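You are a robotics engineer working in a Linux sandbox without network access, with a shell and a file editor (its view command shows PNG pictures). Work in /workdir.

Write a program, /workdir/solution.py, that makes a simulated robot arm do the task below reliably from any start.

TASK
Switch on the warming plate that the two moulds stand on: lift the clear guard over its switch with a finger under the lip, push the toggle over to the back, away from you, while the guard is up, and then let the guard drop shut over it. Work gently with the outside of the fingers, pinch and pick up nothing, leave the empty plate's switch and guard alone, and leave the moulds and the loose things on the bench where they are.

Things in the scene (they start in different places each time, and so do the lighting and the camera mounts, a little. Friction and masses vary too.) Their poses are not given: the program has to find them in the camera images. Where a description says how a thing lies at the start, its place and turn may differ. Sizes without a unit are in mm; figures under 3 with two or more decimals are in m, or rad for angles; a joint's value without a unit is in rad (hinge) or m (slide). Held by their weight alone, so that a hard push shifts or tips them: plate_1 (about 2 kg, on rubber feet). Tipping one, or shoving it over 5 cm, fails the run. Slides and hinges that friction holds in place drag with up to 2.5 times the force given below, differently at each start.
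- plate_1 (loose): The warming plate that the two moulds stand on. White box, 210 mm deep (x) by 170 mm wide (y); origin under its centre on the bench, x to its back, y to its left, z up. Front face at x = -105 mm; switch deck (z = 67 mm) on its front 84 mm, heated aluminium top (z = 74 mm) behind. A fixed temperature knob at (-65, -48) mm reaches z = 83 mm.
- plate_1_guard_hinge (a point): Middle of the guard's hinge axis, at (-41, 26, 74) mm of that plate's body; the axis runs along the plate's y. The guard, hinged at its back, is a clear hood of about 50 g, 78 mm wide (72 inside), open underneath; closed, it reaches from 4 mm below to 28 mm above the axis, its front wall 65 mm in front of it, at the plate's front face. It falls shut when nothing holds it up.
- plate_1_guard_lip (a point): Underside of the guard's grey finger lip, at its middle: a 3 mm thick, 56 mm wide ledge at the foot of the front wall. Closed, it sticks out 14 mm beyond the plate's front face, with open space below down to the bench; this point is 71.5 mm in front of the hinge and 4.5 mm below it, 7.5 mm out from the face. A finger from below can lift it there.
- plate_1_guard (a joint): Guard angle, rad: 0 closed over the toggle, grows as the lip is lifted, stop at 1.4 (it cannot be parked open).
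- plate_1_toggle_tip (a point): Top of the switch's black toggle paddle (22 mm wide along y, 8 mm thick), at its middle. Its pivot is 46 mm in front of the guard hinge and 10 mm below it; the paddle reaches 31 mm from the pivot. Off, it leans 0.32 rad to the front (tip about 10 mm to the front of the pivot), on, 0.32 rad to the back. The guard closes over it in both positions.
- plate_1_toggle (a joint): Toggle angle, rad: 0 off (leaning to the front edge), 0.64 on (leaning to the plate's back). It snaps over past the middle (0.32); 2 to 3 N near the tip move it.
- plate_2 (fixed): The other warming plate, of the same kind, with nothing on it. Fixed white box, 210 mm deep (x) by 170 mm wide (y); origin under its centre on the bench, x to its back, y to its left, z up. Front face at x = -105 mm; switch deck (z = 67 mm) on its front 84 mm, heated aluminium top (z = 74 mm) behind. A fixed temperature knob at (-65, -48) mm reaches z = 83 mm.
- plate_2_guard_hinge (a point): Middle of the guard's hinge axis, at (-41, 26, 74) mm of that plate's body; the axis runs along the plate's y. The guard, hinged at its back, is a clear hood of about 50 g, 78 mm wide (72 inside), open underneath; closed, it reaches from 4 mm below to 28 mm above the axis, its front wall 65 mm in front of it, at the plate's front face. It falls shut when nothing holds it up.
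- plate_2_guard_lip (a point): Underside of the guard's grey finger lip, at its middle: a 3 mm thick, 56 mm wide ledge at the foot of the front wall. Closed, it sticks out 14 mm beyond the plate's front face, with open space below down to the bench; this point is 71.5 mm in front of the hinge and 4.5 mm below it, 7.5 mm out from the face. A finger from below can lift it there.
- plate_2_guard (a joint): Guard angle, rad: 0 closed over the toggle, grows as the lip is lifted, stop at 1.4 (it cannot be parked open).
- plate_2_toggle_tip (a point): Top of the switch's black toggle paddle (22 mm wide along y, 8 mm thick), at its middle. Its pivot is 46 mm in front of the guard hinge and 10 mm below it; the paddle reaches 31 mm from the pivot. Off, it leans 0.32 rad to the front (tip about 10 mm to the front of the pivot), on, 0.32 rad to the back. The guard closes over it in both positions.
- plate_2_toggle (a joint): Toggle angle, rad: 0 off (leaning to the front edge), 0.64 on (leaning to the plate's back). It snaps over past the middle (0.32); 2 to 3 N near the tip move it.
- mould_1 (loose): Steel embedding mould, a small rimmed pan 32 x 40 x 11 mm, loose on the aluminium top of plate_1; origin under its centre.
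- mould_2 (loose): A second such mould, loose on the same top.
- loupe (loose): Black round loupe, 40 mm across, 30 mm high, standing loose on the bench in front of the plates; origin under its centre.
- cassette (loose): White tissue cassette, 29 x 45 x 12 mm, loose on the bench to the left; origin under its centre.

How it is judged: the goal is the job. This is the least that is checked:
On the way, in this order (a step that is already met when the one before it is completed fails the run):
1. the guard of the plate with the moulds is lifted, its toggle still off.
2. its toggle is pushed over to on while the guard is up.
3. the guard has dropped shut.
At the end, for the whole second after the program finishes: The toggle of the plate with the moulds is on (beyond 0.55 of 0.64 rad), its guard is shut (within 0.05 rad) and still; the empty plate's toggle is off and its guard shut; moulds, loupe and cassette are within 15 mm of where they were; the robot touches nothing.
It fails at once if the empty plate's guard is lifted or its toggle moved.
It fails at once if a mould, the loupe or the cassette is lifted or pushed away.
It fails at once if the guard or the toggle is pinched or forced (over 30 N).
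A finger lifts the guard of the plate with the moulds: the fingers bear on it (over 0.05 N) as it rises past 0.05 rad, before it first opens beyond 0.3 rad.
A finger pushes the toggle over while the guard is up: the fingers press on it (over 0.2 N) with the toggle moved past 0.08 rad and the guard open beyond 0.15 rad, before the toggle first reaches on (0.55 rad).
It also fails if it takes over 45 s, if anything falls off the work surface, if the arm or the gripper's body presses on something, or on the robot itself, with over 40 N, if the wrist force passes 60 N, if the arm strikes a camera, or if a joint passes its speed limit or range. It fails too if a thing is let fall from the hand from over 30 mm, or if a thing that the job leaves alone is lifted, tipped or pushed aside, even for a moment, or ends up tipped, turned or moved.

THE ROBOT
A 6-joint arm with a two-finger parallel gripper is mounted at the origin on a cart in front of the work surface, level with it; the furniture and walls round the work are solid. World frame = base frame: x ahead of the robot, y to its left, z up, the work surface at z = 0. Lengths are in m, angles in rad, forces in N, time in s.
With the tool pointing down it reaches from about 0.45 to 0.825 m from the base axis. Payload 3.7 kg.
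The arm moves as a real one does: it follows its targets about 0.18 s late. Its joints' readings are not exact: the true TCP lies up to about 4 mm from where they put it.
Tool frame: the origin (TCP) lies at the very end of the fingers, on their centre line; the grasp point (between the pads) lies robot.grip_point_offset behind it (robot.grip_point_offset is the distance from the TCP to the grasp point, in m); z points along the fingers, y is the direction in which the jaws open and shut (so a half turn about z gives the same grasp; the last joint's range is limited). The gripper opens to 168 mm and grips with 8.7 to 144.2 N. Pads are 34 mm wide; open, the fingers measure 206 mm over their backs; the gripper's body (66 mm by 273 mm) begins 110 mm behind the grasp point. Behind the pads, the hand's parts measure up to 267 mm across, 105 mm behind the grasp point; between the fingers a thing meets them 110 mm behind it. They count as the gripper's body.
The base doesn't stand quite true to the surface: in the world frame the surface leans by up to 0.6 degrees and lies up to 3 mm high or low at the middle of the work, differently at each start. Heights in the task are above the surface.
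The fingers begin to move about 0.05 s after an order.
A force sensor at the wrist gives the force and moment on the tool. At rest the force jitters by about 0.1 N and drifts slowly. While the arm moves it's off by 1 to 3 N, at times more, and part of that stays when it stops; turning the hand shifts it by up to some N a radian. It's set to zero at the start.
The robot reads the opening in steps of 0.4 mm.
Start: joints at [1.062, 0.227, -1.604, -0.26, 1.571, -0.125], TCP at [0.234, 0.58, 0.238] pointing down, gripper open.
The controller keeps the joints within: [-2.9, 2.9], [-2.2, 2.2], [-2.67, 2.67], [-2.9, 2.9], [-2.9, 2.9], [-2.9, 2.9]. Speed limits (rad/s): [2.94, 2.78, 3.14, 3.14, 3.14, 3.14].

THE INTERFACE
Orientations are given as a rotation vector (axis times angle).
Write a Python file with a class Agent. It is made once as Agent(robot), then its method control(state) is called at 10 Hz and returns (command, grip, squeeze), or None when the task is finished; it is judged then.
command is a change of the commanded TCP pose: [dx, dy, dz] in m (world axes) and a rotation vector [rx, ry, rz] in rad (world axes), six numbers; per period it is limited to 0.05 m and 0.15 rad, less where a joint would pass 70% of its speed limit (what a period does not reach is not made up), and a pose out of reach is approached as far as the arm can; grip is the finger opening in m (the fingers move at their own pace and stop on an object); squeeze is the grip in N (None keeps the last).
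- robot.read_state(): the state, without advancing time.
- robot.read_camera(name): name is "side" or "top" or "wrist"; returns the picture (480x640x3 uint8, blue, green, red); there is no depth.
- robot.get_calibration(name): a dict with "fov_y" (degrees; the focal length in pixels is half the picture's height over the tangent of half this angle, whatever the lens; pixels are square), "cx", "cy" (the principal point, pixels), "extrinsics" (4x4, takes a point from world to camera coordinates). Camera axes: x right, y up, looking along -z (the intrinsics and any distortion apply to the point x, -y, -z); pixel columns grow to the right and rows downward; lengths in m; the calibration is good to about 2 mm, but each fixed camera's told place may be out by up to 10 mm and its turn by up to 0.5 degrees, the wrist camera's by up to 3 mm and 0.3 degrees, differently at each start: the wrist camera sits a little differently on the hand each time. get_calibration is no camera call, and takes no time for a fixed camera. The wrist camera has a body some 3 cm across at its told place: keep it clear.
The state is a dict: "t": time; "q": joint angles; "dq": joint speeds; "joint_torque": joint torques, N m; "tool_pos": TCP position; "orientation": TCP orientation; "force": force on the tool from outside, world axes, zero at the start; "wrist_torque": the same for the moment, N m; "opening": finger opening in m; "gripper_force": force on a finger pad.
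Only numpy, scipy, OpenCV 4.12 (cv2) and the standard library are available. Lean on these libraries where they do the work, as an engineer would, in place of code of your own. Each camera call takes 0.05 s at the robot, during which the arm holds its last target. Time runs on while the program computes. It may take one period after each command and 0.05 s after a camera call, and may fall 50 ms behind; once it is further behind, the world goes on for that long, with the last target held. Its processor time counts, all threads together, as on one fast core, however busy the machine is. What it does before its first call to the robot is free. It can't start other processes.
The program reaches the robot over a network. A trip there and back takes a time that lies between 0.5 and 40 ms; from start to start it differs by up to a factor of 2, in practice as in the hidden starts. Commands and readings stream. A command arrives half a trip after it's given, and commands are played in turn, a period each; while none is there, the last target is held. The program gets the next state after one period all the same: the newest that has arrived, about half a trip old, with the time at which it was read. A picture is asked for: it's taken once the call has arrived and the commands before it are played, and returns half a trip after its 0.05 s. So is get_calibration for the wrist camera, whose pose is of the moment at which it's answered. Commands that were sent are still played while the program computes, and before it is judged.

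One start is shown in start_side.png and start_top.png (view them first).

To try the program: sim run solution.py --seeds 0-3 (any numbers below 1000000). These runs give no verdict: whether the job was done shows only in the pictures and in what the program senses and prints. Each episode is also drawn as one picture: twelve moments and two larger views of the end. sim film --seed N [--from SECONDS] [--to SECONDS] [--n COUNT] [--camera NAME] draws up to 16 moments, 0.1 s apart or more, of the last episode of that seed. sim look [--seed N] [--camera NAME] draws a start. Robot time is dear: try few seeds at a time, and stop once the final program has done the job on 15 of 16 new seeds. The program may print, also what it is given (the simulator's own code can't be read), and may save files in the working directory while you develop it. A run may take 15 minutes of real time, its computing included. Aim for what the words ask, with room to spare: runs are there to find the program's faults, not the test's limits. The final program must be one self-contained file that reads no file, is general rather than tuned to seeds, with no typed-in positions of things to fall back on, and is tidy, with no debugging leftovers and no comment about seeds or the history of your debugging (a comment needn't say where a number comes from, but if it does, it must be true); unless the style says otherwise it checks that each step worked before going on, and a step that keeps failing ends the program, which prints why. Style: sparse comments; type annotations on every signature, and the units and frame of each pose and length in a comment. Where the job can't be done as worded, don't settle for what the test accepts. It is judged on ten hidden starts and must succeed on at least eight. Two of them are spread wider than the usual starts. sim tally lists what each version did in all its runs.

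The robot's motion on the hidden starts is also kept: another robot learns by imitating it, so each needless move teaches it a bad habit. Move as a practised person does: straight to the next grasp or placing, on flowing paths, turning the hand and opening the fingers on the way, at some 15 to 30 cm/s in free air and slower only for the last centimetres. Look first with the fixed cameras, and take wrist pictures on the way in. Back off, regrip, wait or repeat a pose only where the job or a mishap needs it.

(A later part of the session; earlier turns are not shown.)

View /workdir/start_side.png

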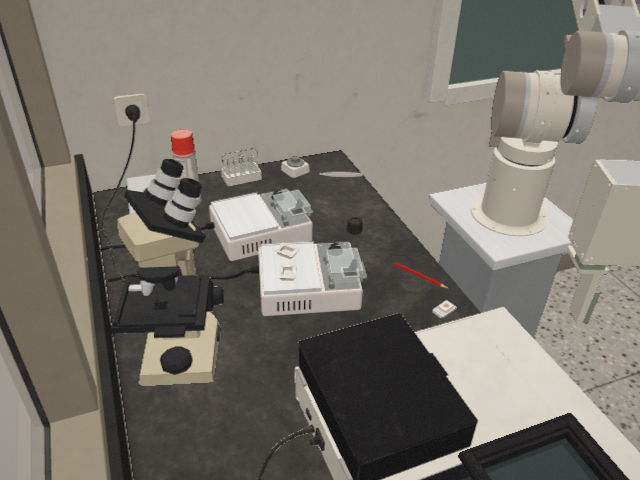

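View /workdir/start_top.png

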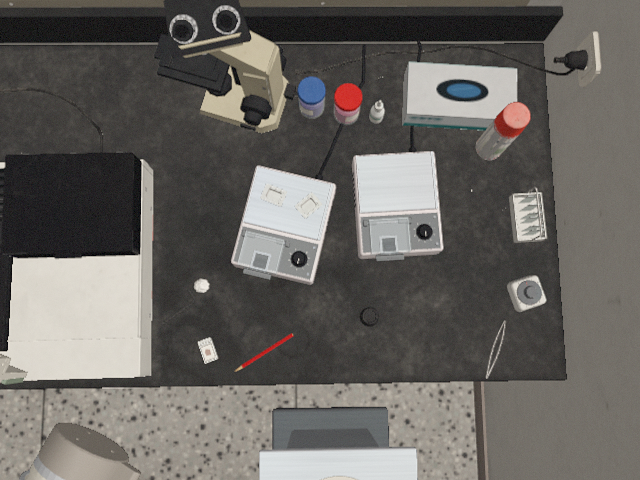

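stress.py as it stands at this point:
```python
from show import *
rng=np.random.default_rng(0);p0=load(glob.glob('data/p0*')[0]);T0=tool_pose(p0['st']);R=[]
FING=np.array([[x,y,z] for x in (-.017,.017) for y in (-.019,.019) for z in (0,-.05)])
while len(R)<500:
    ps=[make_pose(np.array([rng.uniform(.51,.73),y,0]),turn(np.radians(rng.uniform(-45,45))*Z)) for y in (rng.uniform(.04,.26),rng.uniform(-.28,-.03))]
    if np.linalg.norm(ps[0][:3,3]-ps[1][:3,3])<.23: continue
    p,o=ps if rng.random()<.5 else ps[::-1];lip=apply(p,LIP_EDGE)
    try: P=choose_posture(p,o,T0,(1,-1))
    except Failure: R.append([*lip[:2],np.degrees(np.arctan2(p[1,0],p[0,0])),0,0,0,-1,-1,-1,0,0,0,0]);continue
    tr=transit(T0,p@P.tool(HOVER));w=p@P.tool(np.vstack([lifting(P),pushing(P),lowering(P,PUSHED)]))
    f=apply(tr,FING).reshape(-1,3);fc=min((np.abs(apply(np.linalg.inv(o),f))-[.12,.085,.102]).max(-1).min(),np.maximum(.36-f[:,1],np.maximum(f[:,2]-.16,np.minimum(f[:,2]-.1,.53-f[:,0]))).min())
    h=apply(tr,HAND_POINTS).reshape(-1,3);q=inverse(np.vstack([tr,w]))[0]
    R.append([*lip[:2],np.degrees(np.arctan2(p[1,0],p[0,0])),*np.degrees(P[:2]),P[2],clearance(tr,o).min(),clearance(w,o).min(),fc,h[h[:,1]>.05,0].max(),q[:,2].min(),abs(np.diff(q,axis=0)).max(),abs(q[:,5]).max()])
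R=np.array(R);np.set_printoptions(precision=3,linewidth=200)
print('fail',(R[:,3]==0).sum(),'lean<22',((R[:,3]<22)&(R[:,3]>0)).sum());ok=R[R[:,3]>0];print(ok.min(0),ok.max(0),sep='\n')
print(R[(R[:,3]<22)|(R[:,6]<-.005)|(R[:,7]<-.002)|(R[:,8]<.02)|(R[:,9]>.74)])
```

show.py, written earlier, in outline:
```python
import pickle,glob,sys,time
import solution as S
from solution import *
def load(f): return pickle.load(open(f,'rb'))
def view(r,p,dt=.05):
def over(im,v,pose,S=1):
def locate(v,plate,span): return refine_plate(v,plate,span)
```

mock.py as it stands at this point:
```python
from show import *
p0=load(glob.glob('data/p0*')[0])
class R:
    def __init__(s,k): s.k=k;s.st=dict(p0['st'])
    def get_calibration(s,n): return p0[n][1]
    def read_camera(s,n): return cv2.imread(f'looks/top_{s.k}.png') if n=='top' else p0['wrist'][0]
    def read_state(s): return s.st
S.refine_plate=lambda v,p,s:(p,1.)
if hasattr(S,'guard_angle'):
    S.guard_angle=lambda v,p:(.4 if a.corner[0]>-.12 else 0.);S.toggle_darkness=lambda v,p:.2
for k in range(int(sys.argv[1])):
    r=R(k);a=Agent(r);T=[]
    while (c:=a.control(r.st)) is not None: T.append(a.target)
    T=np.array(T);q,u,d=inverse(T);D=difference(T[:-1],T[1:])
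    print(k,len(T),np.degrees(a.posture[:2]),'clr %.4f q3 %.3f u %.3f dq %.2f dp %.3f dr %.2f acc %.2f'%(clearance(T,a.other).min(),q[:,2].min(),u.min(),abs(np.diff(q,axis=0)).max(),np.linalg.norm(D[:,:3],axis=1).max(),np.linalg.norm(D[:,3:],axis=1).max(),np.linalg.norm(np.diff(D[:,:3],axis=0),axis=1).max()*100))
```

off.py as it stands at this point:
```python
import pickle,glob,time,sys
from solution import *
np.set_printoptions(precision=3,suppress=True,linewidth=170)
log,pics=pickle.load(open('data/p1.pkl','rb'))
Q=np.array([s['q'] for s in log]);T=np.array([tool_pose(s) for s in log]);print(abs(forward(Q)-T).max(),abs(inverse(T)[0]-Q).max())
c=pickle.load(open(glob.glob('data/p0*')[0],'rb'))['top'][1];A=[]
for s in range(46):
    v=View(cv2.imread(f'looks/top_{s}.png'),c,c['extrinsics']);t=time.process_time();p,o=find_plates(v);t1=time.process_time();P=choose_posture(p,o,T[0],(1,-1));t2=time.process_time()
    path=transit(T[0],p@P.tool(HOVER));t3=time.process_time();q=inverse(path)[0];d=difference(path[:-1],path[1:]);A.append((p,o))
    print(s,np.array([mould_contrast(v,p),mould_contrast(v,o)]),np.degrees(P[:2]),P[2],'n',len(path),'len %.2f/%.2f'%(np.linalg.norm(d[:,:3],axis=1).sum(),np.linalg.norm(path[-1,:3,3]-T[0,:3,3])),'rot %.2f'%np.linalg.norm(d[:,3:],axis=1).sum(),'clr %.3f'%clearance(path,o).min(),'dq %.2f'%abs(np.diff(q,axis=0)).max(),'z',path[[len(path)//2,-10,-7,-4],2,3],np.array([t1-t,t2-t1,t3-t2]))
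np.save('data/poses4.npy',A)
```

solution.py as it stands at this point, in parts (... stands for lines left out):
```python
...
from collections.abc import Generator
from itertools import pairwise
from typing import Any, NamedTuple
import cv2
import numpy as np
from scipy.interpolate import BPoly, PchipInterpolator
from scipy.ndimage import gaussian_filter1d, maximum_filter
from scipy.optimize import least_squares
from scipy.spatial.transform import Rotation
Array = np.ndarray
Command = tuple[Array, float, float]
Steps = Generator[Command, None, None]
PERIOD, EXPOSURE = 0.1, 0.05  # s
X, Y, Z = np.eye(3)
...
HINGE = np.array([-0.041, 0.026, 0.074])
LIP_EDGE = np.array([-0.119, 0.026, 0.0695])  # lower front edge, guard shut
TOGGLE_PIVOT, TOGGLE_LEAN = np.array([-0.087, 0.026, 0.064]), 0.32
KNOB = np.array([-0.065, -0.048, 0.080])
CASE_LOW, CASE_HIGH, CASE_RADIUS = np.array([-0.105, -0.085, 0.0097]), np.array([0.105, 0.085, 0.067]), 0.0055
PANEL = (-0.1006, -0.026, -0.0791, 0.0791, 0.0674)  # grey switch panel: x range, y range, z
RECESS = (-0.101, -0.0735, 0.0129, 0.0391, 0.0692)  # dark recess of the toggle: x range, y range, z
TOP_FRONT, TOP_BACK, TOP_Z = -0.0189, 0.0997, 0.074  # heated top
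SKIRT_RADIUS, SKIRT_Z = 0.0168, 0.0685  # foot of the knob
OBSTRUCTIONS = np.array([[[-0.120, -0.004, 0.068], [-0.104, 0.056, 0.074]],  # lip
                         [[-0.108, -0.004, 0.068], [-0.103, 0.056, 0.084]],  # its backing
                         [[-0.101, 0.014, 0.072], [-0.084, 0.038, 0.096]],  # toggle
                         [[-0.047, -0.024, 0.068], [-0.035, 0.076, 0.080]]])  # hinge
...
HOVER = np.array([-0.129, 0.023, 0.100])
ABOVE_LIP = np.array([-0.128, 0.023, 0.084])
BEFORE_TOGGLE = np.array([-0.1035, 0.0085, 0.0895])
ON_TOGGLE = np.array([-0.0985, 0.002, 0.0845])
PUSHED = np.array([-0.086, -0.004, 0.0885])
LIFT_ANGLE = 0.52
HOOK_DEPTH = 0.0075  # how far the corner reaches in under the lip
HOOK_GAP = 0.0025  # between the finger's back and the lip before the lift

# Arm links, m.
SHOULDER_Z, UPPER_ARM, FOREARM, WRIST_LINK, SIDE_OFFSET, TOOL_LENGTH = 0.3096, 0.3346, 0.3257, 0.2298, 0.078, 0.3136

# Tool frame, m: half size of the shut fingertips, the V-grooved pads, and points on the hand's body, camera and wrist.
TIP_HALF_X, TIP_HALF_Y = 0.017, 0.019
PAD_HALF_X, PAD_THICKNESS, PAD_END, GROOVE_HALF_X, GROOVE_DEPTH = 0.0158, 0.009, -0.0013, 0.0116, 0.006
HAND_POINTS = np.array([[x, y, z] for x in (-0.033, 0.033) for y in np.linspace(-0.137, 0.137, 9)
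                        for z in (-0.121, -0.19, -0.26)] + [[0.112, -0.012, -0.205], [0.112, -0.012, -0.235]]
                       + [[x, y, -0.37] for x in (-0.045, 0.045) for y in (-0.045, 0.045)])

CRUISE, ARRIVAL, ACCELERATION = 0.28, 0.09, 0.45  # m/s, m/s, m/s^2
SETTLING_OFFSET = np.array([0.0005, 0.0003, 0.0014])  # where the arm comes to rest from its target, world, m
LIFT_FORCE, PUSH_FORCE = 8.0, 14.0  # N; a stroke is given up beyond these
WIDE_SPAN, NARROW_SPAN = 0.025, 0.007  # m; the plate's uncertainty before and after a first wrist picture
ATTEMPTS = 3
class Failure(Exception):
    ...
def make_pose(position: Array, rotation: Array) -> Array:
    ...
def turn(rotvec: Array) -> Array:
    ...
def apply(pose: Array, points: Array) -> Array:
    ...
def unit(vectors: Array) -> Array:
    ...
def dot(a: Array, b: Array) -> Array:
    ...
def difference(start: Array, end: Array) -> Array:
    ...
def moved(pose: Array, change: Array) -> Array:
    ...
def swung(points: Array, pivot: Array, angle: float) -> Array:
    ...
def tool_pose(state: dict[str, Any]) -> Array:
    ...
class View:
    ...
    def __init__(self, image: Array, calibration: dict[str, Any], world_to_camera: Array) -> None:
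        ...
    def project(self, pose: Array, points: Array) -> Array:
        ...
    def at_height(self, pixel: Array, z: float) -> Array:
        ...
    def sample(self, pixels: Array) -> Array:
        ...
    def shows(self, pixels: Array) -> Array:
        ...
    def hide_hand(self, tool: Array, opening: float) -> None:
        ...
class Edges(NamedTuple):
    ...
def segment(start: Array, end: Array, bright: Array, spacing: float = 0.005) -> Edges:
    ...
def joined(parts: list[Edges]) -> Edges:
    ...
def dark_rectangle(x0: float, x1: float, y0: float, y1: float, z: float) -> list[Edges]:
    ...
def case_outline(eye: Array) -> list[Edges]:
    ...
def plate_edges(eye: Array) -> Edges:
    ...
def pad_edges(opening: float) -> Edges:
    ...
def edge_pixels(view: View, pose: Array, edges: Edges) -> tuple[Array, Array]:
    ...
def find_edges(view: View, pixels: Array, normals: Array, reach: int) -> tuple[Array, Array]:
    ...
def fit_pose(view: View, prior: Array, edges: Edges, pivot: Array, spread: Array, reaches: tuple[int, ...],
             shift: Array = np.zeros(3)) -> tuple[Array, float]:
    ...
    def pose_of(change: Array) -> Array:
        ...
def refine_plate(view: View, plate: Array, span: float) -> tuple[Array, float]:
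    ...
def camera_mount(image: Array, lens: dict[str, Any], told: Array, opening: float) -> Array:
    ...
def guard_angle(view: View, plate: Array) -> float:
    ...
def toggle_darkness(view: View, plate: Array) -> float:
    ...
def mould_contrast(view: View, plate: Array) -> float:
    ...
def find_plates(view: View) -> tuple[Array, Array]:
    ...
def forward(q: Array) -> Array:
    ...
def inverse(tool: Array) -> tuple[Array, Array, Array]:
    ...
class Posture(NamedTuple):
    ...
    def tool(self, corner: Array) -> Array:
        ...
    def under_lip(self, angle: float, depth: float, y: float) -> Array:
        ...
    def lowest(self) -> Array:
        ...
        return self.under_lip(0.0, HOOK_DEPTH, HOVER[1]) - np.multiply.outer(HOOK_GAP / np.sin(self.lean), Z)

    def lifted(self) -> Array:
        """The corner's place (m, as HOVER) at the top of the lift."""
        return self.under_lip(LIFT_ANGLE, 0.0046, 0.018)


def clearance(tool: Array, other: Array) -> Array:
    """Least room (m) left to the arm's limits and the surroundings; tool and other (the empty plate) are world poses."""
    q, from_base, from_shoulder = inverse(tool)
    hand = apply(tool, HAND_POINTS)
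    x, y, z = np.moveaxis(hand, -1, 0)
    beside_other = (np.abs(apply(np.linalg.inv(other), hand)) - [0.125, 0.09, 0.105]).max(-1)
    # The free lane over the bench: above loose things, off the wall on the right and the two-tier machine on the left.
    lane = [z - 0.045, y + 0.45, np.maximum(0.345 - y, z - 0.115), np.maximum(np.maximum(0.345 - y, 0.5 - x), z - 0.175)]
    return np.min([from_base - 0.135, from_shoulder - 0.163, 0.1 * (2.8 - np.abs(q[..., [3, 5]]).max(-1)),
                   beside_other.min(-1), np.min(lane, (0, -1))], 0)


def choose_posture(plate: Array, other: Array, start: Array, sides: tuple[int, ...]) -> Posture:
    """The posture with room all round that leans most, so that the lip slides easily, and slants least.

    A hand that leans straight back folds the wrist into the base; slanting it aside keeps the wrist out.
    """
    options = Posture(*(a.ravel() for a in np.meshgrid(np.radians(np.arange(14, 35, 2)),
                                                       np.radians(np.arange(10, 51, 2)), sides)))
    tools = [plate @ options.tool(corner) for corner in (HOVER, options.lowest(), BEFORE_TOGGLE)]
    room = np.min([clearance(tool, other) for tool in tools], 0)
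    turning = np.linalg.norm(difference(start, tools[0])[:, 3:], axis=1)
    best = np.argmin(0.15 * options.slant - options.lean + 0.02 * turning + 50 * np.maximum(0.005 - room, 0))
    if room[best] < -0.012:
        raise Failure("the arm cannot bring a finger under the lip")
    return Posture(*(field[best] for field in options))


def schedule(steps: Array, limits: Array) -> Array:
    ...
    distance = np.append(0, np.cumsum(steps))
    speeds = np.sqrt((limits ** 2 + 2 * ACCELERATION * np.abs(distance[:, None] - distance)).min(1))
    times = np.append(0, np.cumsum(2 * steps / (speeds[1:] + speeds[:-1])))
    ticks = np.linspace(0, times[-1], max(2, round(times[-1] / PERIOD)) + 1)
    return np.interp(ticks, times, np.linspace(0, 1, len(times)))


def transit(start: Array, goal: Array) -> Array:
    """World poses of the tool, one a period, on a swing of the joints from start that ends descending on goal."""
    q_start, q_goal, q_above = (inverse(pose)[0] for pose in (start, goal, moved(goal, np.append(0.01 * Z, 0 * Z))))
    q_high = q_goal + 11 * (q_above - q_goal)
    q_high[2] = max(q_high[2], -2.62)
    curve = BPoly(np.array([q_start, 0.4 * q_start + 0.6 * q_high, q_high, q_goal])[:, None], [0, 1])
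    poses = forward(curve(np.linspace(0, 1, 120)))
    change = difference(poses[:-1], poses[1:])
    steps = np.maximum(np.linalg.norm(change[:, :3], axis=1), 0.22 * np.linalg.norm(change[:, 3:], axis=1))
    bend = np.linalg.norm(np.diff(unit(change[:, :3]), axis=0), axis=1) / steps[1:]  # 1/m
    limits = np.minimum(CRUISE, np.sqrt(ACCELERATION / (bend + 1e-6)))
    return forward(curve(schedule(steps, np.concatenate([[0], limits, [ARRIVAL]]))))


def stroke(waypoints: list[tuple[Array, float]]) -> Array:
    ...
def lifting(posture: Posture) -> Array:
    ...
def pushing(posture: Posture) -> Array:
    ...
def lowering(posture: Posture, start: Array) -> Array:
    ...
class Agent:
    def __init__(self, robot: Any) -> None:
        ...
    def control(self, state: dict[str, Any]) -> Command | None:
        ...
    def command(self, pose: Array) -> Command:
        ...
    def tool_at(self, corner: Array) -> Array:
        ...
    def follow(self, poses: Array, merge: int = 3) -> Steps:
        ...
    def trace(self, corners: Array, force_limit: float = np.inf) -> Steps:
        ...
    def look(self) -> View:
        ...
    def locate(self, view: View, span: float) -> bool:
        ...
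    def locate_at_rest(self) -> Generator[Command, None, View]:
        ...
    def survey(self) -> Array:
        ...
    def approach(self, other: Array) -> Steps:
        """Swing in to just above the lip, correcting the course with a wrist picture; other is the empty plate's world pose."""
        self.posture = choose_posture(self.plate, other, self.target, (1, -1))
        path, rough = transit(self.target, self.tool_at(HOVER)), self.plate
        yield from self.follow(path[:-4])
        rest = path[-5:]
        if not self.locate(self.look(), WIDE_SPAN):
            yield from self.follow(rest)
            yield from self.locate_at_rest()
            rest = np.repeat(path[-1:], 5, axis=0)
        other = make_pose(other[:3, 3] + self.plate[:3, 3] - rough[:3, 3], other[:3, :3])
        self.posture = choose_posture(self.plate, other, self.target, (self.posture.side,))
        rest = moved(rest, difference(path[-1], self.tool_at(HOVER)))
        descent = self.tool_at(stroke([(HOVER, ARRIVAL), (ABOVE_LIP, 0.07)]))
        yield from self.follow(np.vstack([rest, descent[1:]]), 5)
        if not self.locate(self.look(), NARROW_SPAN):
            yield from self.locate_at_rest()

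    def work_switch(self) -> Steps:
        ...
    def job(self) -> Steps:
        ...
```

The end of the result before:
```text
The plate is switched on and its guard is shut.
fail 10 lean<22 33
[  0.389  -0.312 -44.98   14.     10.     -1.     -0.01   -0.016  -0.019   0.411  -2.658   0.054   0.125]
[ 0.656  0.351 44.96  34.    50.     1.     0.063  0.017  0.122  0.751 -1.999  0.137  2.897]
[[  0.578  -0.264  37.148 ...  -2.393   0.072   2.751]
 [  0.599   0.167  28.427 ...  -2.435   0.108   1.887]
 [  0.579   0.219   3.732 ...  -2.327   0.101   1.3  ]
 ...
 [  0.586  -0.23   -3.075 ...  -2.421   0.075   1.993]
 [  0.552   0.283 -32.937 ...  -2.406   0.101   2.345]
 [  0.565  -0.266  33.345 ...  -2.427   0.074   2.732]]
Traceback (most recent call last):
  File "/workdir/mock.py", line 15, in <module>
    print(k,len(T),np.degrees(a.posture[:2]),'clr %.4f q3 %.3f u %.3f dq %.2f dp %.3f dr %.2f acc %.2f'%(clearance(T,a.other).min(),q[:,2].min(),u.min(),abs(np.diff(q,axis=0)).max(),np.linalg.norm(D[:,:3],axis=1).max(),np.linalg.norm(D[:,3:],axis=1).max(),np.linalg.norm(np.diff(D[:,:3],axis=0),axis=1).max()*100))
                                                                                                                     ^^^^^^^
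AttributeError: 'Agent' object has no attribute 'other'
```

```bash
cd /workdir; sed -i 's/clearance(T,a.other)/clearance(T,np.load("data\/poses4.npy")[k,1])/' mock.py; python3 mock.py 6 | grep clr; cat >> stress.py <<'E'
np.set_printoptions(threshold=99999)
print('infeasible/low');print(R[R[:,3]<20][:,:8]);print('fingers');print(ok[ok[:,8]<.02][:,:10]);print('transit');print(ok[ok[:,6]<-.003][:,:10]);print('q6',(ok[:,12]>2.7).sum())
E
sed -i '/^print(R\[(R/d' stress.py; python3 stress.py
```

```text
0 75 [34. 10.] clr 0.0160 q3 -2.520 u 0.185 dq 0.10 dp 0.022 dr 0.13 acc 0.55
1 88 [34. 20.] clr 0.0061 q3 -2.339 u 0.251 dq 0.08 dp 0.028 dr 0.05 acc 0.63
2 82 [34. 22.] clr 0.0086 q3 -2.607 u 0.173 dq 0.08 dp 0.028 dr 0.10 acc 0.66
3 74 [34. 10.] clr 0.0160 q3 -2.345 u 0.253 dq 0.09 dp 0.028 dr 0.03 acc 0.67
4 82 [34. 12.] clr 0.0061 q3 -2.624 u 0.162 dq 0.08 dp 0.028 dr 0.09 acc 0.70
5 84 [34. 20.] clr 0.0081 q3 -2.618 u 0.169 dq 0.08 dp 0.028 dr 0.10 acc 0.72
fail 10 lean<22 33
[  0.389  -0.312 -44.98   14.     10.     -1.     -0.01   -0.016  -0.019   0.411  -2.658   0.054   0.125]
[ 0.656  0.351 44.96  34.    50.     1.     0.063  0.017  0.122  0.751 -1.999  0.137  2.897]
infeasible/low
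[[  0.52    0.299 -39.339  14.     24.     -1.      0.015  -0.002]
 [  0.445  -0.276  42.447   0.      0.      0.     -1.     -1.   ]
 [  0.452   0.317 -23.229  16.     36.     -1.      0.004   0.004]
 [  0.445  -0.275  24.535  14.     16.      1.      0.002   0.002]
 [  0.576   0.271 -43.735  18.     46.     -1.      0.014  -0.002]
 [  0.519   0.274 -44.98   14.     22.     -1.      0.007   0.001]
 [  0.425  -0.322  42.361   0.      0.      0.     -1.     -1.   ]
 [  0.432   0.277 -12.072  14.     10.     -1.      0.003   0.002]
 [  0.475   0.323 -37.367  14.     34.     -1.      0.016  -0.005]
 [  0.44    0.221 -42.038  16.     10.     -1.      0.006   0.002]
 [  0.559   0.314 -40.006  14.     32.     -1.      0.019  -0.008]
 [  0.464   0.301 -41.982  14.     30.     -1.      0.007  -0.004]
 [  0.448  -0.277  36.765   0.      0.      0.     -1.     -1.   ]
 [  0.52    0.265 -44.223  14.     22.     -1.      0.01    0.004]
 [  0.431   0.235 -19.942   0.      0.      0.     -1.     -1.   ]
 [  0.554   0.325 -35.064  14.     30.     -1.      0.026  -0.004]
 [  0.571   0.33  -29.83   14.     24.     -1.      0.034  -0.   ]
 [  0.392  -0.267  23.558  14.     10.     -1.      0.005   0.005]
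 [  0.579   0.35  -43.392   0.      0.      0.     -1.     -1.   ]
 [  0.621   0.338 -36.124  14.     38.     -1.      0.026  -0.01 ]
 [  0.426  -0.279  20.013  14.     10.      1.      0.004   0.003]
 [  0.556   0.336 -27.053  14.     50.     -1.      0.024  -0.   ]
 [  0.448  -0.308  43.64    0.      0.      0.     -1.     -1.   ]
 [  0.538   0.317 -38.133  14.     32.     -1.      0.02   -0.004]
 [  0.454  -0.312  38.105   0.      0.      0.     -1.     -1.   ]
 [  0.428  -0.287  22.555  14.     14.      1.     -0.     -0.   ]
 [  0.45   -0.272  10.405  16.     10.      1.      0.007   0.006]
 [  0.458   0.19  -32.172  16.     10.      1.      0.053  -0.001]
 [  0.404   0.295 -16.647  14.     10.     -1.     -0.004  -0.005]
 [  0.431  -0.303  42.01    0.      0.      0.     -1.     -1.   ]
 [  0.394  -0.262  20.905  18.     10.     -1.      0.005   0.005]
 [  0.474  -0.256  44.541   0.      0.      0.     -1.     -1.   ]
 [  0.609   0.044  40.615  14.     10.      1.      0.045  -0.001]
 [  0.457   0.332 -44.383   0.      0.      0.     -1.     -1.   ]
 [  0.507   0.327 -39.404  14.     38.     -1.      0.016  -0.011]
 [  0.467   0.351 -40.471  14.     10.     -1.     -0.009  -0.011]
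 [  0.532   0.297 -41.113  14.     26.     -1.      0.014  -0.003]
 [  0.583   0.308 -41.041  14.     32.     -1.      0.019  -0.005]
 [  0.425   0.333 -26.791  14.     22.     -1.      0.011   0.004]
 [  0.45    0.322 -43.121  14.     40.     -1.      0.004  -0.016]
 [  0.574   0.297 -37.827  18.     50.     -1.      0.009  -0.001]]
fingers
[[  0.578  -0.264  37.148  32.     28.      1.      0.005   0.005   0.014   0.732]
 [  0.599   0.167  28.427  34.     10.      1.      0.053   0.017   0.006   0.626]
 [  0.579   0.219   3.732  34.     10.      1.      0.047   0.017   0.013   0.599]
 [  0.605  -0.151 -12.798  34.     10.      1.      0.06    0.017   0.016   0.697]
 [  0.608  -0.058 -24.556  34.     10.     -1.      0.026   0.006   0.01    0.673]
 [  0.564  -0.18  -27.044  34.     10.      1.      0.058   0.017   0.015   0.679]
 [  0.621   0.076  40.405  34.     10.      1.      0.03    0.017   0.014   0.667]
 [  0.576  -0.137  -7.615  34.     10.      1.      0.044   0.017   0.008   0.677]
 [  0.591   0.208  23.933  34.     10.      1.      0.058   0.017   0.007   0.612]
 [  0.567   0.223   9.256  34.     10.      1.      0.058   0.017   0.009   0.584]
 [  0.579  -0.201 -15.994  34.     10.      1.      0.055   0.017   0.015   0.697]
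 [  0.56   -0.155  -5.469  34.     10.      1.      0.035   0.017   0.016   0.685]
 [  0.625  -0.052 -31.319  34.     18.     -1.      0.022   0.001  -0.008   0.683]
 [  0.591   0.298 -37.547  20.     50.     -1.      0.012  -0.003  -0.008   0.615]
 [  0.628   0.132 -30.369  34.     10.      1.      0.028   0.015   0.015   0.682]
 [  0.6    -0.088  19.486  34.     10.      1.      0.045   0.017   0.014   0.681]
 [  0.602   0.187  15.404  34.     10.      1.      0.063   0.017   0.01    0.62 ]
 [  0.538  -0.219 -15.827  34.     10.      1.      0.036   0.017   0.02    0.692]
 [  0.556   0.274 -34.625  30.     36.     -1.      0.016  -0.002  -0.002   0.571]
 [  0.552   0.257 -12.993  34.     10.     -1.      0.042   0.017   0.011   0.571]
 [  0.452   0.317 -23.229  16.     36.     -1.      0.004   0.004   0.018   0.542]
 [  0.571  -0.056  -4.406  34.     10.      1.      0.022   0.007   0.008   0.656]
 [  0.585   0.174  35.014  34.     10.      1.      0.05    0.017   0.002   0.619]
 [  0.56   -0.198 -25.179  34.     10.      1.      0.057   0.017   0.015   0.684]
 [  0.586   0.226   0.908  34.     10.      1.      0.043   0.017   0.016   0.609]
 [  0.566  -0.214  -3.151  34.     10.      1.      0.048   0.017   0.014   0.699]
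 [  0.618   0.059  37.727  34.     10.      1.      0.05    0.017   0.013   0.667]
 [  0.576   0.271 -43.735  18.     46.     -1.      0.014  -0.002  -0.008   0.599]
 [  0.504  -0.252  44.577  34.     40.      1.     -0.01   -0.012  -0.008   0.736]
 [  0.585   0.151  -5.553  34.     10.      1.      0.06    0.017   0.018   0.615]
 [  0.579   0.192  35.583  34.     10.      1.      0.049   0.017   0.005   0.611]
 [  0.561  -0.246  -1.856  34.     10.      1.      0.052   0.017   0.018   0.707]
 [  0.537   0.201  24.065  34.     10.      1.      0.034   0.017   0.014   0.579]
 [  0.548   0.248 -22.378  34.     10.     -1.      0.018   0.01    0.018   0.565]
 [  0.579   0.287 -23.117  32.     30.     -1.      0.012   0.004  -0.002   0.593]
 [  0.595  -0.086 -11.992  34.     10.      1.      0.058   0.017   0.009   0.67 ]
 [  0.55   -0.006 -33.952  34.     10.      1.      0.04    0.015   0.003   0.614]
 [  0.542  -0.208 -13.964  34.     10.      1.      0.036   0.017   0.016   0.691]
 [  0.606  -0.275  38.648  32.     30.      1.      0.006   0.006   0.014   0.75 ]
 [  0.444  -0.074 -32.256  30.     28.      1.      0.013   0.006   0.017   0.546]
 [  0.555   0.178 -31.815  34.     10.     -1.      0.044   0.017   0.019   0.577]
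 [  0.475   0.323 -37.367  14.     34.     -1.      0.016  -0.005   0.009   0.527]
 [  0.57    0.206 -10.44   34.     10.      1.      0.033   0.017   0.018   0.605]
 [  0.57   -0.132 -26.395  34.     10.      1.      0.059   0.017   0.016   0.666]
 [  0.608   0.3   -29.033  28.     40.     -1.      0.022  -0.     -0.015   0.621]
 [  0.544   0.17   17.558  34.     10.      1.      0.034   0.017   0.014   0.585]
 [  0.515   0.255 -41.344  22.     36.     -1.      0.016   0.001   0.015   0.559]
 [  0.571  -0.014 -26.468  34.     10.      1.      0.044   0.015   0.014   0.633]
 [  0.568   0.281 -13.711  34.     10.     -1.      0.016  -0.      0.003   0.584]
 [  0.559   0.314 -40.006  14.     32.     -1.      0.019  -0.008   0.008   0.59 ]
 [  0.587  -0.17    8.282  34.     10.      1.      0.05    0.017   0.014   0.695]
 [  0.579   0.206  32.654  34.     10.      1.      0.051   0.017   0.003   0.607]
 [  0.475  -0.293  37.699  32.     38.      1.     -0.009  -0.01    0.002   0.738]
 [  0.556   0.323 -19.326  30.     36.     -1.      0.017   0.002  -0.004   0.58 ]
 [  0.565  -0.032  12.275  34.     10.      1.      0.02    0.017   0.02    0.662]
 [  0.566  -0.045  -2.634  34.     10.      1.      0.031   0.017   0.014   0.654]
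 [  0.619  -0.015 -18.336  34.     10.      1.      0.041   0.017   0.013   0.671]
 [  0.566   0.238 -10.107  32.     10.      1.      0.006   0.006   0.018   0.606]
 [  0.603   0.172   6.464  34.     10.      1.      0.059   0.017   0.014   0.62 ]
 [  0.575  -0.12  -17.657  34.     10.      1.      0.04    0.017   0.013   0.667]
 [  0.556   0.114   1.172  34.     10.      1.      0.04    0.017   0.016   0.591]
 [  0.603   0.11    6.546  34.     10.      1.      0.062   0.017   0.013   0.627]
 [  0.557  -0.023  -4.136  34.     10.      1.      0.026   0.017   0.017   0.644]
 [  0.464   0.301 -41.982  14.     30.     -1.      0.007  -0.004   0.019   0.518]
 [  0.588  -0.125  24.17   34.     10.      1.      0.04    0.017   0.019   0.687]
 [  0.589   0.118   6.918  34.     10.      1.      0.059   0.017   0.011   0.614]
 [  0.628   0.227 -37.282  34.     20.     -1.      0.006   0.003  -0.006   0.634]
 [  0.554   0.325 -35.064  14.     30.     -1.      0.026  -0.004   0.005   0.592]
 [  0.595  -0.208  13.245  34.     10.      1.      0.05    0.017   0.019   0.711]
 [  0.571   0.33  -29.83   14.     24.     -1.      0.034  -0.     -0.001   0.621]
 [  0.577   0.122  15.979  34.     10.      1.      0.043   0.017   0.007   0.611]
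 [  0.621   0.338 -36.124  14.     38.     -1.      0.026  -0.01   -0.016   0.647]
 [  0.561   0.311 -30.847  24.     46.     -1.      0.01   -0.003  -0.011   0.589]
 [  0.601   0.167  30.789  34.     10.      1.      0.054   0.017   0.007   0.63 ]
 [  0.578   0.238  19.849  34.     10.      1.      0.056   0.017   0.008   0.595]
 [  0.594   0.211  -1.422  34.     10.      1.      0.044   0.017   0.016   0.619]
 [  0.556   0.336 -27.053  14.     50.     -1.      0.024  -0.     -0.006   0.602]
 [  0.655  -0.019 -43.788  34.     10.     -1.      0.048   0.017   0.013   0.695]
 [  0.597   0.189 -14.125  34.     10.      1.      0.035   0.015   0.018   0.636]
 [  0.615   0.133 -32.898  34.     10.      1.      0.024   0.015   0.016   0.671]
 [  0.5    -0.276  38.332  34.     36.      1.     -0.004  -0.005  -0.      0.734]
 [  0.58    0.106   0.115  34.     10.      1.      0.06    0.017   0.013   0.611]
 [  0.585  -0.133 -10.19   34.     10.      1.      0.051   0.017   0.01    0.68 ]
 [  0.606  -0.129 -10.556  34.     10.      1.      0.058   0.017   0.013   0.69 ]
 [  0.6     0.215  -3.733  34.     10.      1.      0.038   0.015   0.014   0.627]
 [  0.556   0.092   9.591  34.     10.      1.      0.029   0.017   0.018   0.61 ]
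 [  0.557   0.154   2.625  34.     10.      1.      0.052   0.017   0.013   0.583]
 [  0.589   0.259 -33.929  32.     32.     -1.      0.012   0.005  -0.001   0.597]
 [  0.605   0.057  18.617  34.     10.      1.      0.048   0.017   0.007   0.647]
 [  0.584  -0.309  36.415  32.     32.      1.      0.005   0.005   0.015   0.751]
 [  0.602   0.084  32.323  34.     10.      1.      0.047   0.017   0.008   0.648]
 [  0.606   0.015 -19.685  34.     22.     -1.      0.016   0.001   0.001   0.66 ]
 [  0.594  -0.176  12.759  34.     10.      1.      0.057   0.017   0.018   0.7  ]
 [  0.538   0.317 -38.133  14.     32.     -1.      0.02   -0.004   0.008   0.572]
 [  0.622   0.029 -32.076  34.     10.     -1.      0.049   0.017   0.009   0.661]
 [  0.614  -0.109 -23.262  34.     10.      1.      0.014   0.014   0.018   0.689]
 [  0.567   0.176  18.128  34.     10.      1.      0.049   0.017   0.009   0.592]
 [  0.598   0.225   1.051  34.     10.      1.      0.044   0.017   0.014   0.621]
 [  0.594  -0.07    3.19   34.     10.      1.      0.045   0.017   0.005   0.667]
 [  0.6     0.297  -8.067  34.     10.     -1.      0.02   -0.001   0.003   0.616]
 [  0.648   0.176 -38.391  34.     10.     -1.      0.035   0.017   0.006   0.665]
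 [  0.62   -0.088 -14.291  34.     10.      1.      0.061   0.017   0.014   0.688]
 [  0.601   0.052  44.905  32.     32.      1.      0.013   0.003  -0.011   0.649]
 [  0.637  -0.084 -38.65   32.     28.     -1.      0.023  -0.001   0.004   0.701]
 [  0.601   0.171 -19.339  34.     10.      1.      0.036   0.015   0.015   0.645]
 [  0.59    0.243 -10.688  34.     10.     -1.      0.055   0.017   0.004   0.609]
 [  0.622   0.226 -27.184  34.     10.     -1.      0.024   0.017   0.006   0.637]
 [  0.628   0.285 -39.416  22.     48.     -1.      0.024  -0.002  -0.019   0.639]
 [  0.57    0.236   4.752  34.     10.      1.      0.046   0.017   0.01    0.588]
 [  0.573   0.06   24.697  34.     10.      1.      0.027   0.016   0.015   0.646]
 [  0.624   0.184 -27.51   32.     10.      1.      0.008   0.008   0.016   0.68 ]
 [  0.601   0.145  17.853  34.     10.      1.      0.056   0.017   0.008   0.625]
 [  0.47   -0.08  -30.193  32.     24.      1.      0.005   0.005   0.018   0.571]
 [  0.585  -0.205 -11.205  34.     10.      1.      0.054   0.017   0.017   0.703]
 [  0.639   0.263 -34.819  30.     30.     -1.      0.019  -0.004  -0.006   0.641]
 [  0.59   -0.146 -23.418  34.     10.      1.      0.04    0.017   0.016   0.684]
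 [  0.55    0.017 -40.642  34.     10.      1.      0.044   0.015   0.014   0.613]
 [  0.583   0.009 -10.78   34.     10.     -1.      0.03    0.017   0.019   0.652]
 [  0.592  -0.074 -14.588  34.     10.      1.      0.042   0.015   0.013   0.665]
 [  0.607  -0.172  -5.211  34.     10.      1.      0.057   0.017   0.014   0.705]
 [  0.564   0.131  14.219  34.     10.      1.      0.039   0.017   0.011   0.602]
 [  0.587   0.094  31.246  34.     10.      1.      0.038   0.017   0.011   0.64 ]
 [  0.57    0.105  13.785  34.     10.      1.      0.038   0.017   0.011   0.614]
 [  0.543  -0.194 -15.837  34.     10.      1.      0.035   0.017   0.019   0.686]
 [  0.564  -0.206 -21.032  34.     10.      1.      0.054   0.017   0.014   0.69 ]
 [  0.609   0.044  40.615  14.     10.      1.      0.045  -0.001  -0.007   0.671]
 [  0.577  -0.312  34.853  32.     30.      1.      0.005   0.005   0.017   0.747]
 [  0.51   -0.281  39.041  32.     38.      1.     -0.003  -0.003  -0.002   0.733]
 [  0.529  -0.249  36.095  32.     32.      1.      0.006   0.005   0.007   0.723]
 [  0.647   0.148 -38.66   34.     10.     -1.      0.041   0.017   0.009   0.667]
 [  0.562  -0.15   -4.757  34.     10.      1.      0.035   0.017   0.015   0.684]
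 [  0.507   0.327 -39.404  14.     38.     -1.      0.016  -0.011   0.011   0.541]
 [  0.467   0.351 -40.471  14.     10.     -1.     -0.009  -0.011  -0.005   0.525]
 [  0.612  -0.129 -27.422  34.     10.      1.      0.057   0.017   0.019   0.693]
 [  0.583   0.241  16.574  34.     10.      1.      0.05    0.017   0.008   0.599]
 [  0.532   0.165  33.368  34.     10.      1.      0.013   0.014   0.019   0.609]
 [  0.598  -0.02  -30.553  34.     18.     -1.      0.021   0.001  -0.015   0.661]
 [  0.532   0.297 -41.113  14.     26.     -1.      0.014  -0.003   0.015   0.572]
 [  0.58   -0.173  10.054  34.     10.      1.      0.044   0.017   0.016   0.692]
 [  0.594  -0.21  -12.925  34.     10.      1.      0.058   0.017   0.016   0.709]
 [  0.558   0.127   3.004  34.     10.      1.      0.042   0.017   0.011   0.588]
 [  0.591   0.287 -35.221  26.     42.     -1.      0.021  -0.004  -0.005   0.606]
 [  0.537  -0.048  11.191  34.     26.      1.      0.007   0.002   0.005   0.649]
 [  0.577  -0.082 -23.33   34.     10.      1.      0.051   0.017   0.019   0.655]
 [  0.583   0.308 -41.041  14.     32.     -1.      0.019  -0.005  -0.004   0.612]
 [  0.538   0.314 -19.945  30.     32.     -1.      0.019   0.001   0.013   0.563]
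 [  0.577   0.222  12.485  34.     10.      1.      0.057   0.017   0.009   0.594]
 [  0.54    0.057  21.631  34.     20.      1.      0.005   0.004   0.009   0.628]
 [  0.425   0.333 -26.791  14.     22.     -1.      0.011   0.004   0.003   0.485]
 [  0.582   0.177  -5.063  34.     10.      1.      0.054   0.017   0.017   0.611]
 [  0.592   0.263 -28.812  34.     26.     -1.      0.007   0.003   0.003   0.598]
 [  0.565  -0.087  -6.693  34.     10.      1.      0.034   0.017   0.015   0.664]
 [  0.604   0.132  16.2    34.     10.      1.      0.056   0.017   0.01    0.629]
 [  0.513  -0.306  28.828  32.     28.      1.      0.006   0.006   0.013   0.722]
 [  0.497  -0.276  33.22   32.     32.      1.      0.002   0.002   0.013   0.729]
 [  0.539  -0.152 -24.59   34.     10.      1.      0.033   0.017   0.019   0.663]
 [  0.45    0.322 -43.121  14.     40.     -1.      0.004  -0.016   0.012   0.514]
 [  0.575   0.256  -1.528  32.     10.      1.      0.016   0.01    0.012   0.606]
 [  0.574   0.297 -37.827  18.     50.     -1.      0.009  -0.001  -0.01    0.603]
 [  0.496  -0.251  38.558  34.     34.      1.     -0.005  -0.005   0.006   0.732]
 [  0.581  -0.291  34.968  34.     26.      1.      0.004   0.004   0.018   0.742]
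 [  0.597   0.09   17.509  34.     10.      1.      0.048   0.017   0.006   0.633]
 [  0.586  -0.23   -3.075  34.     10.      1.      0.056   0.017   0.017   0.713]
 [  0.552   0.283 -32.937  28.     38.     -1.      0.014  -0.001   0.001   0.572]
 [  0.565  -0.266  33.345  34.     24.      1.      0.007   0.007   0.015   0.726]]
transit
[[  0.504  -0.252  44.577  34.     40.      1.     -0.01   -0.012  -0.008   0.736]
 [  0.475  -0.293  37.699  32.     38.      1.     -0.009  -0.01    0.002   0.738]
 [  0.5    -0.276  38.332  34.     36.      1.     -0.004  -0.005  -0.      0.734]
 [  0.438   0.238 -41.227  34.     24.     -1.     -0.004  -0.013   0.051   0.493]
 [  0.404   0.295 -16.647  14.     10.     -1.     -0.004  -0.005   0.041   0.474]
 [  0.467   0.351 -40.471  14.     10.     -1.     -0.009  -0.011  -0.005   0.525]
 [  0.496  -0.251  38.558  34.     34.      1.     -0.005  -0.005   0.006   0.732]]
q6 28
```

```bash
cd /workdir; python3 - <<'E'
s=open('solution.py').read()
def sub(a,b,new):
    global s
    i=s.index(a);j=s.index(b,i) if b else len(s);s=s[:i]+new+s[j:]
sub("def clearance","def choose_posture",'''def arm_room(tool: Array) -> Array:
    """Least room (m) that world poses of the tool leave to the arm's own base, its folded elbow and its wrist stops."""
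    q, from_base, from_shoulder = inverse(tool)
    return np.min([from_base - 0.135, from_shoulder - 0.163, 0.1 * (2.8 - np.abs(q[..., [3, 5]]).max(-1))], 0)


def hand_room(tool: Array, other: Array) -> Array:
    """Least room (m) between the hand and its surroundings; tool and other (the empty plate) are world poses."""
    points = apply(tool, np.vstack([HAND_POINTS, TIP_POINTS]))
    x, y, z = np.moveaxis(points, -1, 0)
    # The free lane over the bench, between the wall on the right and the two-tier machine on the left.
    lane = [y + 0.455, np.maximum(0.345 - y, z - 0.115), np.max([0.345 - y, 0.51 - x, z - 0.175], 0)]
    beside_other = (np.abs(apply(np.linalg.inv(other), points)) - [0.125, 0.09, 0.105]).max(-1)
    above_loose_things = z[..., :len(HAND_POINTS)].min(-1) - 0.045
    return np.minimum(np.min([*lane, beside_other], (0, -1)), above_loose_things)


''')
s=s.replace("[clearance(tool, other) for tool in tools]","[(arm_room(tool), hand_room(tool, other)) for tool in tools], (0, 1))#").replace("(0, 1))#, 0)","(0, 1))")
s=s.replace("    best = np.argmin(0.15 * options.slant - options.lean + 0.02 * turning + 50 * np.maximum(0.005 - room, 0))","    cramped = 25 * np.maximum(0.005 - room, 0) + 40 * np.maximum(-room, 0)\n    best = np.argmin(0.15 * options.slant - options.lean + 0.02 * turning + cramped)")
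s=s.replace("HAND_POINTS = np.array(","TIP_POINTS = np.array([[x, y, 0] for x in (-TIP_HALF_X, TIP_HALF_X) for y in (-TIP_HALF_Y, TIP_HALF_Y)])\nHAND_POINTS = np.array(")
sub("def transit","    change = difference(poses[:-1]",'''def transit(start: Array, goal: Array, other: Array) -> Array:
    """World poses of the tool, one a period, on the lowest safe swing of the joints from start down on to goal.

    All three are world poses; other is the empty plate's.
    """
    q_start, q_goal, q_above = (inverse(pose)[0] for pose in (start, goal, moved(goal, np.append(0.01 * Z, 0 * Z))))
    for rise in (0.13, 0.16, 0.2, 0.25):
        q_high = q_goal + rise / 0.01 * (q_above - q_goal)
        q_high[2] = max(q_high[2], -2.62)
        curve = BPoly(np.array([q_start, 0.4 * q_start + 0.6 * q_high, q_high, q_goal])[:, None], [0, 1])
        poses = forward(curve(np.linspace(0, 1, 120)))
        room = hand_room(poses, other)
        if room.min() >= min(0.03, room[-1] - 0.002):
            break
''')
s=s.replace("transit(self.target, self.tool_at(HOVER))","transit(self.target, self.tool_at(HOVER), other)")
open('solution.py','w').write(s)
s=open('show.py').read().replace("def load(","def clearance(t,o): return np.minimum(arm_room(t),hand_room(t,o))\ndef load(");open('show.py','w').write(s)
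s=open('stress.py').read().replace("P.tool(HOVER))","P.tool(HOVER),o)");s=s[:s.index("print('infeasible")]+"print('fingers');print(ok[ok[:,8]<.022][:,:10]);print('transit');print(ok[ok[:,6]<-.003][:,:10])";open('stress.py','w').write(s)
E
python3 stress.py; for s in $(seq 46 145); do f=$(sim look --seed $s --camera top | awk '{print $2}'); mv $f looks/top_$s.png; done
cat > off.py <<'E'
from show import *
p0=load(glob.glob('data/p0*')[0]);c=p0['top'][1];T0=tool_pose(p0['st']);R=[];A=[]
for s in range(146):
    v=View(cv2.imread(f'looks/top_{s}.png'),c,c['extrinsics'])
    try: pl=find_plates(v)
    except Failure as e: print(s,e);continue
    A.append(pl)
    for k,(p,o) in enumerate((pl,pl[::-1])):
        try: P=choose_posture(p,o,T0,(1,-1))
        except Failure as e: print(s,k,e);continue
        tr=transit(T0,p@P.tool(HOVER),o);w=p@P.tool(np.vstack([lifting(P),pushing(P),lowering(P,PUSHED)]));d=difference(tr[:-1],tr[1:])
        own=(np.abs(apply(np.linalg.inv(p),apply(tr[:-3],TIP_POINTS)))-[.106,.085,.102]).max(-1).min();h=apply(tr,HAND_POINTS).reshape(-1,3)
        R.append([s,k,*apply(p,LIP_EDGE)[:2],np.degrees(np.arctan2(p[1,0],p[0,0])),*np.degrees(P[:2]),P[2],clearance(tr,o).min(),clearance(w,o).min(),own,h[h[:,1]>.05,0].max(),len(tr),np.linalg.norm(d[:,:3],axis=1).sum()/np.linalg.norm(tr[-1,:3,3]-tr[0,:3,3]),tr[:,2,3].max(),mould_contrast(v,p)])
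R=np.array(R);np.set_printoptions(precision=3,linewidth=200,threshold=9999);np.save('data/poses4.npy',A)
for k in (0,1): print(R[R[:,1]==k].min(0),R[R[:,1]==k].max(0),sep='\n')
print(R[(R[:,5]<25)|(R[:,8]<0)|(R[:,9]<0.002)])
E
python3 off.py
```

```text
fail 15 lean<22 22
[  0.389  -0.312 -44.98   14.     10.     -1.     -0.012  -0.018   0.001   0.409  -2.658   0.058   0.125]
[ 0.656  0.33  44.96  34.    50.     1.     0.055  0.017  0.133  0.729 -1.999  0.161  2.903]
fingers
[[  0.625  -0.052 -31.319  28.     44.     -1.     -0.002  -0.018   0.001   0.677]
 [  0.452   0.317 -23.229  22.     34.     -1.      0.     -0.005   0.015   0.527]
 [  0.55   -0.006 -33.952  34.     18.      1.      0.004   0.002   0.009   0.614]
 [  0.444  -0.074 -32.256  32.     28.      1.      0.007   0.004   0.015   0.506]
 [  0.475   0.323 -37.367  18.     42.     -1.     -0.005  -0.012   0.01    0.528]
 [  0.571  -0.014 -26.468  34.     10.      1.      0.019   0.015   0.017   0.605]
 [  0.559   0.314 -40.006  16.     42.     -1.     -0.008  -0.005   0.007   0.572]
 [  0.556   0.323 -19.326  22.     50.     -1.      0.003  -0.007   0.02    0.592]
 [  0.464   0.301 -41.982  16.     30.     -1.      0.003  -0.006   0.018   0.507]
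 [  0.628   0.227 -37.282  34.     20.     -1.      0.006   0.003   0.021   0.629]
 [  0.554   0.325 -35.064  16.     46.     -1.     -0.002  -0.011   0.013   0.573]
 [  0.571   0.33  -29.83   28.     50.     -1.     -0.012  -0.015   0.005   0.582]
 [  0.52    0.248 -33.057  34.     24.     -1.      0.005   0.002   0.022   0.541]
 [  0.561   0.311 -30.847  24.     46.     -1.      0.002  -0.003   0.017   0.57 ]
 [  0.606  -0.129 -10.556  34.     10.      1.      0.009   0.003   0.014   0.674]
 [  0.606   0.015 -19.685  14.     50.     -1.      0.011  -0.008   0.014   0.67 ]
 [  0.538   0.317 -38.133  14.     40.     -1.     -0.003  -0.007   0.012   0.565]
 [  0.601   0.052  44.905  34.     30.      1.      0.005  -0.005   0.01    0.652]
 [  0.47   -0.08  -30.193  32.     24.      1.      0.005   0.005   0.018   0.548]
 [  0.55    0.017 -40.642  34.     10.      1.      0.019   0.015   0.017   0.612]
 [  0.592  -0.074 -14.588  34.     10.      1.      0.02    0.015   0.017   0.626]
 [  0.609   0.044  40.615  14.     50.      1.      0.004  -0.013   0.009   0.613]
 [  0.507   0.327 -39.404  14.     48.     -1.     -0.     -0.015   0.015   0.548]
 [  0.583   0.308 -41.041  16.     34.     -1.     -0.002  -0.004   0.013   0.602]
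 [  0.45    0.322 -43.121  18.     40.     -1.     -0.006  -0.018   0.009   0.504]]
transit
[[  0.504  -0.252  44.577  32.     40.      1.     -0.01   -0.011   0.055   0.728]
 [  0.475   0.323 -37.367  18.     42.     -1.     -0.005  -0.012   0.01    0.528]
 [  0.559   0.314 -40.006  16.     42.     -1.     -0.008  -0.005   0.007   0.572]
 [  0.475  -0.293  37.699  32.     38.      1.     -0.009  -0.01    0.062   0.729]
 [  0.571   0.33  -29.83   28.     50.     -1.     -0.012  -0.015   0.005   0.582]
 [  0.5    -0.276  38.332  34.     36.      1.     -0.004  -0.005   0.061   0.725]
 [  0.438   0.238 -41.227  34.     24.     -1.     -0.004  -0.013   0.054   0.491]
 [  0.404   0.295 -16.647  14.     10.     -1.     -0.004  -0.005   0.046   0.474]
 [  0.45    0.322 -43.121  18.     40.     -1.     -0.006  -0.018   0.009   0.504]
 [  0.496  -0.251  38.558  34.     34.      1.     -0.005  -0.005   0.069   0.721]]
[  0.      0.      0.414  -0.236 -39.435  26.     10.     -1.      0.004  -0.001   0.031   0.448  24.      1.088   0.238   0.077]
[145.      0.      0.616   0.298  41.17   34.     40.      1.      0.053   0.017   0.045   0.701  45.      1.333   0.259   0.172]
[  0.      1.      0.39   -0.216 -37.13   22.     10.     -1.      0.003  -0.003   0.031   0.442  23.      1.088   0.238   0.007]
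[145.      1.      0.599   0.307  43.922  34.     48.      1.      0.051   0.017   0.046   0.699  45.      1.326   0.266   0.041]
[[ 16.      0.      0.445  -0.156   4.607  34.     22.     -1.      0.008   0.001   0.04    0.582  37.      1.119   0.246   0.143]
 [ 19.      1.      0.425   0.114  11.786  24.     44.      1.      0.006   0.005   0.044   0.466  26.      1.09    0.238   0.01 ]
 [ 21.      1.      0.437  -0.138 -11.265  30.     36.     -1.      0.009  -0.001   0.04    0.574  36.      1.111   0.246   0.033]
 [ 23.      0.      0.469  -0.088   3.661  32.     28.     -1.      0.007   0.001   0.041   0.571  34.      1.104   0.245   0.086]
 [ 23.      1.      0.582   0.307 -25.349  30.     36.     -1.      0.005  -0.003   0.046   0.586  34.      1.249   0.245   0.009]
 [ 25.      1.      0.424  -0.153  19.227  34.     14.     -1.      0.017  -0.001   0.036   0.582  37.      1.128   0.247   0.014]
 [ 26.      0.      0.452   0.097  16.656  28.     36.     -1.      0.009  -0.001   0.043   0.532  29.      1.102   0.247   0.101]
 [ 36.      0.      0.432   0.122  19.755  28.     38.     -1.      0.011  -0.001   0.044   0.522  28.      1.111   0.247   0.106]
 [ 49.      1.      0.427  -0.179  -6.635  32.     28.     -1.      0.008  -0.001   0.04    0.582  38.      1.124   0.247   0.01 ]
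 [ 51.      0.      0.466  -0.143  -3.205  34.     28.     -1.      0.005   0.      0.04    0.581  36.      1.108   0.242   0.108]
 [ 52.      0.      0.557   0.266 -29.971  34.     28.     -1.      0.006   0.001   0.044   0.558  33.      1.167   0.238   0.114]
 [ 56.      1.      0.435  -0.161   7.793  34.     20.     -1.      0.012   0.001   0.041   0.583  37.      1.123   0.247   0.014]
 [ 63.      1.      0.426  -0.093 -15.197  24.     46.      1.      0.011   0.005   0.041   0.528  33.      1.098   0.238   0.012]
 [ 82.      1.      0.53    0.266 -20.332  34.     12.     -1.      0.01   -0.001   0.038   0.544  32.      1.115   0.238   0.012]
 [ 93.      1.      0.396   0.133  12.71   22.     48.     -1.      0.023   0.005   0.044   0.517  29.      1.123   0.241   0.011]
 [100.      1.      0.451  -0.093 -13.411  24.     42.      1.      0.007   0.007   0.039   0.549  34.      1.101   0.238   0.025]
 [106.      1.      0.54    0.29  -15.43   34.     20.     -1.      0.015   0.001   0.046   0.552  32.      1.212   0.238   0.011]
 [114.      1.      0.575   0.276 -17.661  34.     14.     -1.      0.011  -0.001   0.045   0.588  32.      1.141   0.238   0.012]
 [123.      0.      0.452  -0.186   1.043  34.     20.     -1.      0.006   0.001   0.04    0.589  38.      1.123   0.244   0.111]
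 [141.      1.      0.561   0.271 -27.01   34.     26.     -1.      0.006   0.      0.043   0.561  33.      1.151   0.238   0.007]]
```

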